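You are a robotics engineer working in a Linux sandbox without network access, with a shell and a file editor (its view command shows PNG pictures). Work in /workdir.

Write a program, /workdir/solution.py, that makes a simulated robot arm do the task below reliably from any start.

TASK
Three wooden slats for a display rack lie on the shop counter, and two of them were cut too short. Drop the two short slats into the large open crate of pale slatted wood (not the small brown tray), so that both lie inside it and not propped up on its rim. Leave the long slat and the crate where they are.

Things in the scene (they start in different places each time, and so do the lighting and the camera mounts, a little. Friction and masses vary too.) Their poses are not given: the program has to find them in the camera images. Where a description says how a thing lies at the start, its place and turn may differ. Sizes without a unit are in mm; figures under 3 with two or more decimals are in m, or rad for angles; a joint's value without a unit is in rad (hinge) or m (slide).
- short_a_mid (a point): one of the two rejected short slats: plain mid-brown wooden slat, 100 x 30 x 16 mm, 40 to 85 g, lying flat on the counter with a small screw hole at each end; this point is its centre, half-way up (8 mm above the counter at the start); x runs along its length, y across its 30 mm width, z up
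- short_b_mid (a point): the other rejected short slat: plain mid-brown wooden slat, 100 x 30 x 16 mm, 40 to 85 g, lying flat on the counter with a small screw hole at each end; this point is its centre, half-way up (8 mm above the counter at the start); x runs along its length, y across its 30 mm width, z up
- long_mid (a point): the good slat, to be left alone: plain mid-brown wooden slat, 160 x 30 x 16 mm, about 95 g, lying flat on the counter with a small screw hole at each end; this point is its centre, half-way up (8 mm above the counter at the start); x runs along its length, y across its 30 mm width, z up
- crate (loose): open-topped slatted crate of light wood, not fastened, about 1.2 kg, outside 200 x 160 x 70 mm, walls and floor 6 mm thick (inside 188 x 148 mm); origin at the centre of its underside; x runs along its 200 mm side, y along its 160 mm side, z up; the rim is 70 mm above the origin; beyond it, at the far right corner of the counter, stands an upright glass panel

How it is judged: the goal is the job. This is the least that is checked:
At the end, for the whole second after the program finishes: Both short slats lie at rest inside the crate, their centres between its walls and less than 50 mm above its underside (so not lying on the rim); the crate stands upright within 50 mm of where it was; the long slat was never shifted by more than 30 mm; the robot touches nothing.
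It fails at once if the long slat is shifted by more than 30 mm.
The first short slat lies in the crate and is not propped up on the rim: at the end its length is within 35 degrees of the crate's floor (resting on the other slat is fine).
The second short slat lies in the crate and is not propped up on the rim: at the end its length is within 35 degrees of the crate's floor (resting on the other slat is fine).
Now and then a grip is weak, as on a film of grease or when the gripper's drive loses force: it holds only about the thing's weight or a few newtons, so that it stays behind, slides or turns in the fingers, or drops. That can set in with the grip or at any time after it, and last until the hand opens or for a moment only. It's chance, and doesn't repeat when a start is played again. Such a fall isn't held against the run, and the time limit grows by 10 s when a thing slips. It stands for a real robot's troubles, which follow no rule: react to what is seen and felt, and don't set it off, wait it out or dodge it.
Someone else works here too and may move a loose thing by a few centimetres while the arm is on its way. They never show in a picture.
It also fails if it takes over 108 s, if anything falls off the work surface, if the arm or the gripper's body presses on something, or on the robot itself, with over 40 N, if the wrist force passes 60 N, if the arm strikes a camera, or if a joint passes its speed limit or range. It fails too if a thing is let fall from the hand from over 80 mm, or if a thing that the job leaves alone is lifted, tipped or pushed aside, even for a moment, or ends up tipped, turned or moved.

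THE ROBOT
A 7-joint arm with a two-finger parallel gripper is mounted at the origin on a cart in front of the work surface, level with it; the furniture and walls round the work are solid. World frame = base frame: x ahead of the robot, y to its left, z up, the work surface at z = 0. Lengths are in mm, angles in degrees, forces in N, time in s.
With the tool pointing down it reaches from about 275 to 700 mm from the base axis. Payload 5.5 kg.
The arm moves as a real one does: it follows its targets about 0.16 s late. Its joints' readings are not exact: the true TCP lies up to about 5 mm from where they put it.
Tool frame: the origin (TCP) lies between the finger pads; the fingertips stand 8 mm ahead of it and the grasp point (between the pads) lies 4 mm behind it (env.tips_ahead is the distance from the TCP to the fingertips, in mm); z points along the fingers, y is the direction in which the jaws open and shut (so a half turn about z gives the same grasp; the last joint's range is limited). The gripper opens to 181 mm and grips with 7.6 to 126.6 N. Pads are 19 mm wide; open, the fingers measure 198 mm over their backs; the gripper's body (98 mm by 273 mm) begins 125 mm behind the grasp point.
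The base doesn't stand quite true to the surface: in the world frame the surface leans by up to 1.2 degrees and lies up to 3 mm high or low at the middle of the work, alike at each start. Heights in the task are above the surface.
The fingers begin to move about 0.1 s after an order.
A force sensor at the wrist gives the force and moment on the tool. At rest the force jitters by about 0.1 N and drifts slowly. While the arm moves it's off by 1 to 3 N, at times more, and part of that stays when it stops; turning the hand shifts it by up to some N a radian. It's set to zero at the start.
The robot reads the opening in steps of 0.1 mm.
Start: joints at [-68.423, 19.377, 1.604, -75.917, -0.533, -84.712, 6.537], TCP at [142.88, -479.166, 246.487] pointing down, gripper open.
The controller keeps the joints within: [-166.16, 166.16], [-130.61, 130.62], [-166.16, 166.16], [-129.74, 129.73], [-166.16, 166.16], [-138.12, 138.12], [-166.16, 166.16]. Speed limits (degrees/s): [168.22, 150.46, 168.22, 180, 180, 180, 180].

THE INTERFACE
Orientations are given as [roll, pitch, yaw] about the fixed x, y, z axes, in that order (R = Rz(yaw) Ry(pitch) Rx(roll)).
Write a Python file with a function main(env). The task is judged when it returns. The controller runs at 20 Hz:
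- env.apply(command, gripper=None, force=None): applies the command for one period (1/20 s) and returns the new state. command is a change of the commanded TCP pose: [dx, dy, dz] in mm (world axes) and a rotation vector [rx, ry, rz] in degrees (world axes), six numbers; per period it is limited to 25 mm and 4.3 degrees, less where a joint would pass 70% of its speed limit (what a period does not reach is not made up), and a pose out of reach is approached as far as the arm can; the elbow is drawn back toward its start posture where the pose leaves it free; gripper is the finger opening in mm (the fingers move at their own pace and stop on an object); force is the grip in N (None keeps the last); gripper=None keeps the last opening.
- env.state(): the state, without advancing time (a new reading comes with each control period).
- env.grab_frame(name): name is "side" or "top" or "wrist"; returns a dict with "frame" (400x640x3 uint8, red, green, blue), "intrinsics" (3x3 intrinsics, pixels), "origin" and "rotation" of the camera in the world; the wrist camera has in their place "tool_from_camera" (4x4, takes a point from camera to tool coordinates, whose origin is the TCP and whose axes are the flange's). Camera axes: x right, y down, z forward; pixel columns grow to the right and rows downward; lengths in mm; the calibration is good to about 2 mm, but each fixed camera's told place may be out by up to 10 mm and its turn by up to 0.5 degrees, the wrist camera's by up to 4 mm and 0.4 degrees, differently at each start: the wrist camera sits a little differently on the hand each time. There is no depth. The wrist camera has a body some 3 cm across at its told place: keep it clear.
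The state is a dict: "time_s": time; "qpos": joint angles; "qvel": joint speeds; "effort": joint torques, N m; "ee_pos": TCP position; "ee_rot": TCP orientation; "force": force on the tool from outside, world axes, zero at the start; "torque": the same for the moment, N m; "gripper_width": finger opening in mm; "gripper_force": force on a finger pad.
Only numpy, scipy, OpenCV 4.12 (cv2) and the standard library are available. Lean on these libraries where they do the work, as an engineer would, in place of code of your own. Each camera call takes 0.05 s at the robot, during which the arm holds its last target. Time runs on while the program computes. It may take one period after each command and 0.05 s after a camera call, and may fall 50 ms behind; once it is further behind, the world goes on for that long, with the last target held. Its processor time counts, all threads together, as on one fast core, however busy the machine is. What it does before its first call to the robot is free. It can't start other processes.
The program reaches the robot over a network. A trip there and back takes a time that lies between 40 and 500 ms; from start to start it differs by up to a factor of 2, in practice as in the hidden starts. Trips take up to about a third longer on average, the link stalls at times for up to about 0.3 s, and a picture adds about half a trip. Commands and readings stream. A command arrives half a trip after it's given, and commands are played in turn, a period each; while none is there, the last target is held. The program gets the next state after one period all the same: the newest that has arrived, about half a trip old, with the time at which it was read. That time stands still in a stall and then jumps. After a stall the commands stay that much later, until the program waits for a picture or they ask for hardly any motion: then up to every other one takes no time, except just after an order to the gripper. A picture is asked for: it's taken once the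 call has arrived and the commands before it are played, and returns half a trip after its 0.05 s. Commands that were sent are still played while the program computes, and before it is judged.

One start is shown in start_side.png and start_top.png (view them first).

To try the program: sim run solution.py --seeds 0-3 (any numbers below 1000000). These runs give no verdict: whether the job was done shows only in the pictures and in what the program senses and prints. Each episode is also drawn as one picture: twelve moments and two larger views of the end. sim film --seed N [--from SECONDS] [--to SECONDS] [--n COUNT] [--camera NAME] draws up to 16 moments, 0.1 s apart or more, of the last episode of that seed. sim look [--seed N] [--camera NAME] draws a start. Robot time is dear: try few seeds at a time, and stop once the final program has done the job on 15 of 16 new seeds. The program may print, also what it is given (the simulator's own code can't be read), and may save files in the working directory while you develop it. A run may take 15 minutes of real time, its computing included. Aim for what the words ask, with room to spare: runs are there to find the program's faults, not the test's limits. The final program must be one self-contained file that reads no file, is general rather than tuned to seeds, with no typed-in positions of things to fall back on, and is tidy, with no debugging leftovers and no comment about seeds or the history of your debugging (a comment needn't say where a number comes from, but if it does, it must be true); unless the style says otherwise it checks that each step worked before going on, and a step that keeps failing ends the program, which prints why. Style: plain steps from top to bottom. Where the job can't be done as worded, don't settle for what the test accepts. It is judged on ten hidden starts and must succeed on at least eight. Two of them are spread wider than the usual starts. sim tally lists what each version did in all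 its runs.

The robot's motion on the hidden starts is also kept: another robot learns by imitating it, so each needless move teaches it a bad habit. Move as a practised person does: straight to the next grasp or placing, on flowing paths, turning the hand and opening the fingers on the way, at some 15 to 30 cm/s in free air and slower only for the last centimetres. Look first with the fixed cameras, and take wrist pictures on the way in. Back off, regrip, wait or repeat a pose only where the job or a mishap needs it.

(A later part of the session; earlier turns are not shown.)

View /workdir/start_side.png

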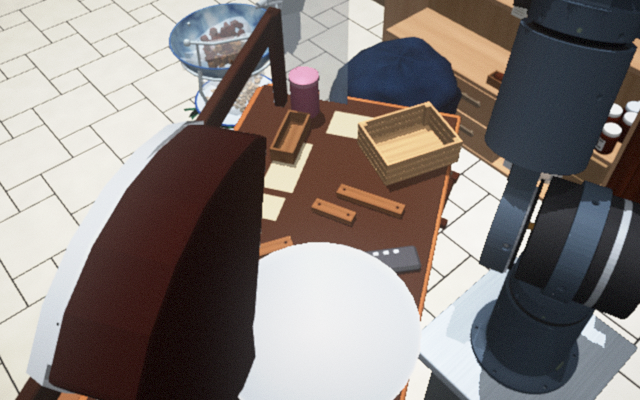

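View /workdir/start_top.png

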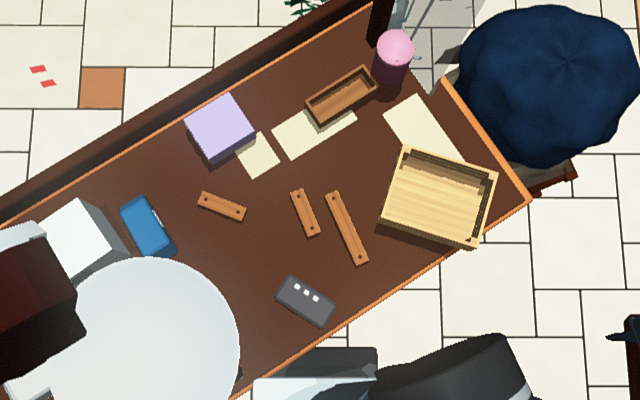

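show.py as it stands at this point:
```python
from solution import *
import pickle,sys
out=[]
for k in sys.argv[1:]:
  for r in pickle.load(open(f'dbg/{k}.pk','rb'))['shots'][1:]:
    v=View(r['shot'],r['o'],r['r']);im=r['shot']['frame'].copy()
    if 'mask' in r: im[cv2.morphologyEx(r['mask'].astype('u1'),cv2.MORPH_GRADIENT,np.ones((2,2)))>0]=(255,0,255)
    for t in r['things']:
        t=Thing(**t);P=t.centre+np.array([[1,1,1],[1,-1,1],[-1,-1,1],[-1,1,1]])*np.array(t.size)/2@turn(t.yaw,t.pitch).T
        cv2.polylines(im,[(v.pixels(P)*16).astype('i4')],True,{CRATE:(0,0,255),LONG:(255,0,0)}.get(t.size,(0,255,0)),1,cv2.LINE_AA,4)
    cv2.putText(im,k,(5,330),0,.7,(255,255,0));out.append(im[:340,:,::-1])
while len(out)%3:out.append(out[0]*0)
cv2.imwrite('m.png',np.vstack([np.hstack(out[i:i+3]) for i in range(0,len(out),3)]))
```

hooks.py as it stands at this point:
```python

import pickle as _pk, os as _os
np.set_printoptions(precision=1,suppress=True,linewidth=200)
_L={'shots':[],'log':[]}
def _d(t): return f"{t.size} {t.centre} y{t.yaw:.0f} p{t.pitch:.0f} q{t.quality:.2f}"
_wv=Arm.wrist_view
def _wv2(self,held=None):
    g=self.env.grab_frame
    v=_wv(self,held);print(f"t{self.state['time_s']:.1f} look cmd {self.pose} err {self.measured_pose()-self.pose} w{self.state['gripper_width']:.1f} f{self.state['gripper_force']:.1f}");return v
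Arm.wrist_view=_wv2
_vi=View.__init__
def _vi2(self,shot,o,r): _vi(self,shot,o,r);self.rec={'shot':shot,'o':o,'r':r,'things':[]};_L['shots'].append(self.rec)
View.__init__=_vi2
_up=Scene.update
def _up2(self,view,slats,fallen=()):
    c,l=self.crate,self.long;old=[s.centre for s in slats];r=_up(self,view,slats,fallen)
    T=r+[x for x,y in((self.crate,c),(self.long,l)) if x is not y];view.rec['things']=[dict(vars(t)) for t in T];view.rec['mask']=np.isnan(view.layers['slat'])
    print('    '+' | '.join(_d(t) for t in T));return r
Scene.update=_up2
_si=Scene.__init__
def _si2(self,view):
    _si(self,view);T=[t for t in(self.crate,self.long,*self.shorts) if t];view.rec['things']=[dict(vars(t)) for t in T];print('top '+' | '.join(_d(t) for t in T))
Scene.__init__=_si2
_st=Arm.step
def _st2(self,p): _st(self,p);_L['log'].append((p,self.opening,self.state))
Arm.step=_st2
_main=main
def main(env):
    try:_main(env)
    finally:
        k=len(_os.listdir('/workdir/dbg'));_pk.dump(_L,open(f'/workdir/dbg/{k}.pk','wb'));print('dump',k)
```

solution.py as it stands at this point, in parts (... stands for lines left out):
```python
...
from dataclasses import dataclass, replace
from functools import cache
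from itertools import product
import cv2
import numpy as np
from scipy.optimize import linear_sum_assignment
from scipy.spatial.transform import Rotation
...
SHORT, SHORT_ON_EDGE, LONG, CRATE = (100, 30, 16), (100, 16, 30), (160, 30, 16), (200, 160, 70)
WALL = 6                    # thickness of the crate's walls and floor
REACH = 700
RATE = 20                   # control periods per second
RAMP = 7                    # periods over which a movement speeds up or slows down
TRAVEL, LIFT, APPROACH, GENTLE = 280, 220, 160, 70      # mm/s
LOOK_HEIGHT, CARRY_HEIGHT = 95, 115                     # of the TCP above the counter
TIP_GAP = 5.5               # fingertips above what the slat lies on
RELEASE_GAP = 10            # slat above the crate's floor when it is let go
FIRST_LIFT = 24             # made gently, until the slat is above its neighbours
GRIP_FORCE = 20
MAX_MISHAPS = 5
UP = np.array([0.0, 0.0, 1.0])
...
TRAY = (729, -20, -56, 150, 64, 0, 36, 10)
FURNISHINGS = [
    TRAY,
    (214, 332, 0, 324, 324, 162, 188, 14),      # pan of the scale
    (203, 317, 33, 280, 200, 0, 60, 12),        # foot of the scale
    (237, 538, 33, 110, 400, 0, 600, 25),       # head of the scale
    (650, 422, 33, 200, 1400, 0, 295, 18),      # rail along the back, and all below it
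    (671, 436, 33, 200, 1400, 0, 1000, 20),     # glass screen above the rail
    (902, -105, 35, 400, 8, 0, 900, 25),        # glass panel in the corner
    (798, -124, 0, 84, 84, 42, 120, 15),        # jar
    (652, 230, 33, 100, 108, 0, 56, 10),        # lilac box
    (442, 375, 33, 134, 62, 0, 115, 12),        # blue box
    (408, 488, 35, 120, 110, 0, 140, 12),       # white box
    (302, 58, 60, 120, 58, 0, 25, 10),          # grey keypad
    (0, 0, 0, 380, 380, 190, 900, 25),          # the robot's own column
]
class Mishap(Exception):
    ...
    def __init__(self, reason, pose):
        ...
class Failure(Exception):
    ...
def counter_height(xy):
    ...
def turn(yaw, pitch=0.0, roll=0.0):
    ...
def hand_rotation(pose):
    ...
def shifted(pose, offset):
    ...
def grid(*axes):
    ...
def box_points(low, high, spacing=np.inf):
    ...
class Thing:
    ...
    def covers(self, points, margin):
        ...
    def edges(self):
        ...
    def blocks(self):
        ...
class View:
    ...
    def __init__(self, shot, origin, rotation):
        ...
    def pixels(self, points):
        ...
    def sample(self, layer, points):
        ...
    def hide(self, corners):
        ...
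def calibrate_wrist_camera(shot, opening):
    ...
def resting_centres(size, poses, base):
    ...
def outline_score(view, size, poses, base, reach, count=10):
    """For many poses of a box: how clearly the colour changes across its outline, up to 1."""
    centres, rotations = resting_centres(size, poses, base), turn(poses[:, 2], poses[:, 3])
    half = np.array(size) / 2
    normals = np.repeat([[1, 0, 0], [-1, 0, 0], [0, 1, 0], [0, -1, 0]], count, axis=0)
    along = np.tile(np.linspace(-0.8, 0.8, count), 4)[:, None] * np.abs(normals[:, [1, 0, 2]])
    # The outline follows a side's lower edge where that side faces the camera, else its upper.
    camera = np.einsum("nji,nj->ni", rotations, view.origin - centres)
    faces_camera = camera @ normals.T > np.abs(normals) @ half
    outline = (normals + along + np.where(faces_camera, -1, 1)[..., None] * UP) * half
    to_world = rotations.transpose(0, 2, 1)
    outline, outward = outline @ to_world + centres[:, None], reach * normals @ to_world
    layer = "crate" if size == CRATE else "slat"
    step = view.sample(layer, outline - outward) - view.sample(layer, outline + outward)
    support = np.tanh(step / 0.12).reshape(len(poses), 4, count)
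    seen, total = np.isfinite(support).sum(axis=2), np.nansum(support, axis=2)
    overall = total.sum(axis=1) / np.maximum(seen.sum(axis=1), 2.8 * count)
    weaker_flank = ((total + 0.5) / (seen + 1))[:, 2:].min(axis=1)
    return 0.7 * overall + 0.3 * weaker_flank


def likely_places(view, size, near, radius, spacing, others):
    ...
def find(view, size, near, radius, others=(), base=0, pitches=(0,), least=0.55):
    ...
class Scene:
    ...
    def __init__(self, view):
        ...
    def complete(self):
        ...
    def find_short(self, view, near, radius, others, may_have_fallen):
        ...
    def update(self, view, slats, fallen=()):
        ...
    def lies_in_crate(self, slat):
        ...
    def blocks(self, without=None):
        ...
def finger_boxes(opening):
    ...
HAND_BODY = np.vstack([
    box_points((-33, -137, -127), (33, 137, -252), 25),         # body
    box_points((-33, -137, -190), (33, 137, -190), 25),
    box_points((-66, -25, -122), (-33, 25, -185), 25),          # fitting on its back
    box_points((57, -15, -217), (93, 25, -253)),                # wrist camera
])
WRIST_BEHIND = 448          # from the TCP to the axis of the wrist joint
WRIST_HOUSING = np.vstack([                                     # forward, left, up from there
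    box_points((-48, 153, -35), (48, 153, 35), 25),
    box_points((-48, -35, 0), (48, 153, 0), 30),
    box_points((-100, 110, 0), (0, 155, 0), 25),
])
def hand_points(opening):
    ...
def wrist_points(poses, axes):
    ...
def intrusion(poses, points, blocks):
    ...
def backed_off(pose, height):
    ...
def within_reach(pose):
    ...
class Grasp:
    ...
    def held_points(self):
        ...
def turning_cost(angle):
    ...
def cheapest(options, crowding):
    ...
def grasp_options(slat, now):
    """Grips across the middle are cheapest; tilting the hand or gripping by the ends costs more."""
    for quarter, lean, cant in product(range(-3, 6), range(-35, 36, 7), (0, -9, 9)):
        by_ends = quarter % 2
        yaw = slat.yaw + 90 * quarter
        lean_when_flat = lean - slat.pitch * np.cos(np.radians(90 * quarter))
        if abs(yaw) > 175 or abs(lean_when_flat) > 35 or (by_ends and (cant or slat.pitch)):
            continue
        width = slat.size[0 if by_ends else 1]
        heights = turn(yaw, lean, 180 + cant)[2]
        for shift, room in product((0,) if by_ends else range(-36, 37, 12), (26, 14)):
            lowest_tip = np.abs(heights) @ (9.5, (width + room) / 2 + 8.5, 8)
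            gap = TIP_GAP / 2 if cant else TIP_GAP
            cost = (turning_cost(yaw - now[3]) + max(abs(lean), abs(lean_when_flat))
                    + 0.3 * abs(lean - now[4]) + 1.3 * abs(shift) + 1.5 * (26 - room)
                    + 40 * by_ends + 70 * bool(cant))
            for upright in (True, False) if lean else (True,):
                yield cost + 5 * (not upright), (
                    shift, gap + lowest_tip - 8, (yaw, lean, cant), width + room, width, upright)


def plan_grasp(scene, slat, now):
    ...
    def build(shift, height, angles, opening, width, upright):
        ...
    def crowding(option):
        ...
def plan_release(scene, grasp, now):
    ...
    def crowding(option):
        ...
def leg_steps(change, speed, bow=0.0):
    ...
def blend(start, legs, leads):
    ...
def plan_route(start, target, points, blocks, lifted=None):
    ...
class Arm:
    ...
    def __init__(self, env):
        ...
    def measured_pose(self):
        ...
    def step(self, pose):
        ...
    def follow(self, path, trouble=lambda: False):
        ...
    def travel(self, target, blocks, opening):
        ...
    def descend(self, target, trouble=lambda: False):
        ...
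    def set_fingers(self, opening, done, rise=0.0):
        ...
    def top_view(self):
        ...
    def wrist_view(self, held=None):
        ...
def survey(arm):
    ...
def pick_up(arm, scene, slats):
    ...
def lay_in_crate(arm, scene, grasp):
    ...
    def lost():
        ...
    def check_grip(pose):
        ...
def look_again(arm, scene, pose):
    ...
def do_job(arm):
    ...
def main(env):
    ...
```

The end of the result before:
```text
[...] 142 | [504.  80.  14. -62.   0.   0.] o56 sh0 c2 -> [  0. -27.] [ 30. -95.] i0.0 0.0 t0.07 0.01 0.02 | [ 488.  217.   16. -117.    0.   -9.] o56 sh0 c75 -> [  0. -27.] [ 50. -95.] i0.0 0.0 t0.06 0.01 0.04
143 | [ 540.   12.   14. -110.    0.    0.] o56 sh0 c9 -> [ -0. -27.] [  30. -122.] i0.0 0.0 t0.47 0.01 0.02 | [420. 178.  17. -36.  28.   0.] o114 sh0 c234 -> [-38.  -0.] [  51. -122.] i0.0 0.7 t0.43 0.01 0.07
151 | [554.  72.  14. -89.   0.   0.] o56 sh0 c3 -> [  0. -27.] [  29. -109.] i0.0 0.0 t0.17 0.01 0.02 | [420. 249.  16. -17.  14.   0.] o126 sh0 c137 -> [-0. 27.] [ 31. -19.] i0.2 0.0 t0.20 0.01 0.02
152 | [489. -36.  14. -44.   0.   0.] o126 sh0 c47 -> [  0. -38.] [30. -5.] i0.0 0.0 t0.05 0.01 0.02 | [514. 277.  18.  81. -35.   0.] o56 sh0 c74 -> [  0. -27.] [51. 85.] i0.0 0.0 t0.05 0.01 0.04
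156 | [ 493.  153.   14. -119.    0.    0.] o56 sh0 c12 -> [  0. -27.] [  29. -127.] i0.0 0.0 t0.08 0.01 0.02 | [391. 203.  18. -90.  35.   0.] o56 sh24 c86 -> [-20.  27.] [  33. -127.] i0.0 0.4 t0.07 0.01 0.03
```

```bash
cd /workdir; python3 - <<'E'
s=open('solution.py').read()
def rep(a,b,n=1):
    global s
    assert s.count(a)==n,(a,s.count(a));s=s.replace(a,b)
rep("""        for shift, room in product((0,) if by_ends else range(-36, 37, 12), (26, 14)):""","""        shifts = (0,) if by_ends else range(-36, 37, 12)
        for shift, room in product(shifts, (16,) if cant else (26, 14)):""")
rep("np.tanh(step / 0.12)","np.tanh(step / 0.1)")
open('solution.py','w').write(s)
E
cat solution.py hooks.py > dev.py; rm dbg/*; for s in 1 131 143 140; do sim run dev.py --seeds $s; done; python3 show.py 0 1 2 3
cat > ff.py <<'E'
import pickle,numpy as np,sys
for k in sys.argv[1:]:
    print(k,[(round(s['time_s'],1),s['force'].round().astype(int).tolist()) for p,o,s in pickle.load(open(f'/workdir/dbg/{k}.pk','rb'))['log'] if np.linalg.norm(s['force'])>6])
E
python3 ff.py 0 1 2 3
```

View /workdir/m.png

```text
seed 1: ran (22.42 s, 1.37 s of it while the program computed)
  peaks (forces smoothed over 0.04 s; joint_speed as a share of its limit): {'wrist_N': 14.21, 'joint_speed': 0.2}
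  printed:
    top (200, 160, 70) [ 567.5 -103.1   33.9] y-130 p0 q0.98 | (160, 30, 16) [417.   81.5   5.7] y-89 p0 q0.91 | (100, 30, 16) [490.1 212.1   2.6] y-68 p0 q0.96 | (100, 30, 16) [403.  213.5   3.7] y-98 p0 q0.90
    t4.8 look cmd [501.2 184.   89.6 -68.4  21.    0. ] err [-0.3  0.4  1.5  0.2 -0.1  0.1] w55.9 f0.0
        (100, 30, 16) [497.9 201.6   2.7] y-70 p0 q0.92 | (100, 30, 16) [411.3 203.1   3.8] y-98 p0 q0.68 | (160, 30, 16) [424.5  70.7   5.8] y-90 p0 q0.74
    t9.0 look cmd [ 526.5 -110.3  113.8 -129.6   21.     0. ] err [ 0.3  0.2  0.7 -0.1  0.  -0.1] w29.7 f20.0
        (200, 160, 70) [ 571.2 -119.2   34.1] y-131 p0 q0.87 | (160, 30, 16) [423.7  68.4   5.8] y-90 p0 q0.79
    t12.8 look cmd [401.9 137.4  91.  -98.2  35.    0. ] err [ 0.6 -0.2  1.1  0.2 -0.1  0.1] w55.9 f0.0
        (100, 30, 16) [406.8 201.7   3.8] y-97 p0 q0.87 | (160, 30, 16) [420.2  68.3   5.9] y-89 p0 q0.76
    t17.3 look cmd [ 559.7 -174.2  114.  -130.6   35.     0. ] err [-0.7  2.1  1.7  0.2  0.  -0.1] w29.5 f19.9
        (100, 30, 16) [ 547.6 -102.2   13.1] y-131 p0 q0.76 | (200, 160, 70) [ 571.4 -115.4   34. ] y-130 p0 q0.90 | (160, 30, 16) [424.4  65.9   5.8] y-89 p0 q0.83
    t20.4 look cmd [ 560.8 -170.5  113.9 -129.7   35.     0. ] err [-1.  -0.1 -0.7 -0.1 -0.1 -0.1] w40.0 f0.0
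        (100, 30, 16) [554.2 -97.2  22.6] y-133 p11 q0.82 | (100, 30, 16) [ 600.7 -121.3   12.8] y-131 p0 q0.93 | (200, 160, 70) [ 569.  -117.4   34.1] y-130 p0 q0.95 | (160, 30, 16) [421.9  67.1   5.9] y-89 p0 q0.80
    Done: both short slats were seen lying in the crate.
    dump 0
seed 1 drawn, picture: /workdir/pics/film_19_1.png
1 run
seed 131: ran (24.35 s, 2.42 s of it while the program computed)
  peaks (forces smoothed over 0.04 s; joint_speed as a share of its limit): {'wrist_N': 7.35, 'joint_speed': 0.41}
  printed:
    top (200, 160, 70) [ 505.  -199.6   36.2] y-100 p0 q0.99 | (160, 30, 16) [527.1 138.4   3.4] y-107 p0 q0.96 | (100, 30, 16) [515.9 282.7   1.2] y-117 p0 q0.96 | (100, 30, 16) [419.1 112.2   5.1] y-92 p0 q0.96
    t4.6 look cmd [419.1 112.2  92.1 -91.7   0.    0. ] err [-0.7 -2.2  1.  -0.1 -0.1  0. ] w55.9 f0.0
        (100, 30, 16) [424.3 110.5   5.1] y-92 p0 q0.91 | (160, 30, 16) [532.3 136.6   3.4] y-106 p0 q0.77
    t8.8 look cmd [ 478.4 -194.7  116.5 -100.4    0.     0. ] err [0.9 2.1 1.7 0.1 0.1 0.2] w29.8 f20.0
        (200, 160, 70) [ 506.6 -197.3   36.2] y-101 p0 q0.85
    t13.2 look cmd [ 514.1  250.5   88.2 -117.1   21.    -9. ] err [ 0.3 -0.4  0.9  0.  -0.   0. ] w46.0 f0.0
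        (100, 30, 16) [518.  283.3   1.1] y-118 p0 q0.85 | (160, 30, 16) [528.8 139.    3.4] y-108 p0 q0.84
    15.9 s: the slat slipped out of the fingers; looking again
    t16.9 look cmd [ 508.2  233.5  108.2 -118.    27.8   -9.4] err [ 0.1  0.1  1.1  0.1 -0.   0.1] w55.9 f0.0
        (100, 30, 16) [497.8 287.5   1.3] y-113 p0 q0.82 | (160, 30, 16) [527.2 135.5   3.4] y-108 p0 q0.82
    t18.4 look cmd [ 476.5  198.9   89.  -112.9   35.    -9. ] err [ 3.1 -3.5  1.  -0.1 -0.2  0.3] w46.0 f0.0
        (100, 30, 16) [494.2 293.9   1.3] y-112 p0 q0.85 | (160, 30, 16) [524.9 141.4   3.4] y-107 p0 q0.92
    18.4 s: there is no longer room to grip the slat; looking again
    top (200, 160, 70) [ 505.  -199.3   36.2] y-100 p0 q0.99 | (160, 30, 16) [527.1 138.4   3.4] y-107 p0 q0.96 | (100, 30, 16) [ 482.9 -191.2    9.3] y-101 p0 q0.97 | (100, 30, 16) [496.9 288.8   1.3] y-112 p0 q0.96
    Stopped: there is no room to grip the slat.
    dump 1
seed 131 drawn, picture: /workdir/pics/film_20_131.png
1 run
seed 143: ran (33.57 s, 2.23 s of it while the program computed)
  peaks (forces smoothed over 0.04 s; joint_speed as a share of its limit): {'wrist_N': 5.83, 'joint_speed': 0.3}
  printed:
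    top (200, 160, 70) [ 551.  -219.4   36. ] y-122 p0 q0.97 | (160, 30, 16) [418.7  32.1   6.5] y-84 p0 q0.97 | (100, 30, 16) [429.1 167.2   4.1] y-126 p0 q0.97 | (100, 30, 16) [551.1  -1.7   5.4] y-110 p0 q0.96
    t4.8 look cmd [ 551.1   -1.7   92.4 -110.5    0.     0. ] err [ 0.1 -0.5  1.6  0.1 -0.   0.1] w55.9 f0.0
        (100, 30, 16) [551.5  -6.6   5.5] y-111 p0 q0.92 | (160, 30, 16) [420.3  26.7   6.5] y-85 p0 q0.92
    t8.8 look cmd [ 528.1 -205.   116.  -122.1    0.     0. ] err [ 0.1  0.1  1.5  0.  -0.1  0.1] w29.8 f11.2
        (200, 160, 70) [ 546.2 -222.9   36.1] y-122 p0 q0.84
    t13.2 look cmd [429.1 167.2  91.1 -36.3   0.    0. ] err [-1.7 -3.6 -0.4 -0.1 -0.1 -0.3] w126.0 f0.0
        (100, 30, 16) [424.1 155.9   4.4] y-126 p0 q0.91 | (160, 30, 16) [414.7  23.3   6.7] y-84 p0 q0.91
    t16.1 look cmd [ 404.7  104.    91.4 -126.    35.    -9. ] err [ 1.  -0.1  0.3  0.1 -0.1  0. ] w46.0 f0.0
        (100, 30, 16) [427.3 163.9   4.2] y-127 p0 q0.77 | (160, 30, 16) [415.7  28.1   6.6] y-85 p0 q0.83
    19.0 s: the slat slipped out of the fingers; looking again
    t20.1 look cmd [ 393.9   94.4  111.5 -127.3   34.9   -9.5] err [ 1.2 -1.4  1.6  0.1 -0.   0.3] w55.9 f0.0
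        (100, 30, 16) [408.  172.8   4.3] y-126 p0 q0.84 | (160, 30, 16) [415.3  28.1   6.6] y-84 p0 q0.90
    t22.8 look cmd [408.  172.8  91.3 -35.9   0.    0. ] err [-0.1 -1.1 -0.1 -0.1 -0.  -0.1] w126.0 f0.0
        (100, 30, 16) [411.6 165.8   4.4] y-126 p0 q0.90 | (160, 30, 16) [418.4  23.7   6.6] y-84 p0 q0.93
    t27.6 look cmd [ 569.1 -237.3  116.   -32.2    0.     0. ] err [ 0.7  1.5  2.6  0.1 -0.2  0.1] w99.7 f20.0
        
    t28.8 look cmd [ 569.1 -237.3  116.   -32.2    0.     0. ] err [ 1.2 -0.6  0.   0.  -0.1  0. ] w99.7 f20.0
        (100, 30, 16) [ 524.7 -211.8   15.2] y-123 p0 q0.57
    t31.9 look cmd [ 569.1 -237.3  116.   -32.2    0.     0. ] err [-0.9  0.1 -1.3  0.   0.1 -0. ] w109.9 f0.0
        (100, 30, 16) [ 565.8 -236.6   15.1] y-123 p0 q0.94 | (100, 30, 16) [ 522.  -210.9   15.2] y-123 p0 q0.94
    Done: both short slats were seen lying in the crate.
    dump 2
seed 143 drawn, picture: /workdir/pics/film_21_143.png
1 run
seed 140: ran (24.6 s, 1.59 s of it while the program computed)
  peaks (forces smoothed over 0.04 s; joint_speed as a share of its limit): {'wrist_N': 10.05, 'joint_speed': 0.35}; upsets: ['short_a was moved 17 mm at 3.4 s']
  printed:
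    top (200, 160, 70) [ 553.1 -230.4   36.1] y-140 p0 q0.98 | (160, 30, 16) [559.6  74.1   4.1] y-82 p0 q0.97 | (100, 30, 16) [466.9  74.1   5.2] y-130 p0 q0.97 | (100, 30, 16) [503.1 273.9   1.5] y-141 p0 q0.97
    t4.6 look cmd [ 466.9   74.1   92.2 -130.5    0.     0. ] err [-0.7 -1.9  1.1 -0.  -0.1  0.1] w55.9 f0.0
        (100, 30, 16) [470.1  82.5   5. ] y-132 p0 q0.95 | (160, 30, 16) [566.6  63.7   4.1] y-83 p0 q0.68
    t8.8 look cmd [ 535.7 -209.8  116.  -139.8    0.     0. ] err [0.7 1.6 2.1 0.1 0.1 0.1] w29.8 f20.0
        (200, 160, 70) [ 553.5 -236.3   36.2] y-140 p0 q0.78
    t14.5 look cmd [503.1 273.9  88.5  39.1   0.    0. ] err [ 1.5 -2.5  1.4 -0.2 -0.1 -0.2] w55.9 f0.0
        (100, 30, 16) [508.  263.7   1.6] y-141 p0 q0.96
    t19.6 look cmd [ 572.1 -255.9  116.1   39.9   -7.     0. ] err [ 0.8  1.5  2.3  0.1 -0.2 -0.1] w29.8 f20.0
        (100, 30, 16) [ 532.7 -217.2   15.2] y-138 p0 q0.76 | (200, 160, 70) [ 551.6 -236.7   36.3] y-141 p0 q0.82 | (160, 30, 16) [560.7  67.6   4.2] y-85 p0 q0.63
    t22.6 look cmd [ 569.9 -256.6  116.2   39.    -7.     0. ] err [-0.7  0.6 -1.3 -0.  -0.   0.2] w40.0 f0.0
        (100, 30, 16) [ 532.  -216.    15.2] y-140 p0 q0.78 | (100, 30, 16) [ 571.6 -255.3   15.3] y-142 p0 q0.97 | (200, 160, 70) [ 551.2 -237.9   36.3] y-140 p0 q0.84
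    Done: both short slats were seen lying in the crate.
    dump 3
seed 140 drawn, picture: /workdir/pics/film_22_140.png
1 run
0 [(14.7, [0, 3, 10]), (14.8, [1, 4, 14]), (14.8, [3, 2, 14]), (14.8, [3, 2, 14]), (14.9, [3, 1, 12]), (15.0, [2, 1, 10]), (15.0, [2, 1, 8]), (15.1, [2, 1, 7])]
1 [(6.4, [3, 2, 10])]
2 [(6.9, [1, 1, 7]), (18.9, [2, 0, 9]), (24.7, [1, 1, 8])]
3 [(6.4, [2, 1, 7]), (6.5, [3, 2, 11])]
```

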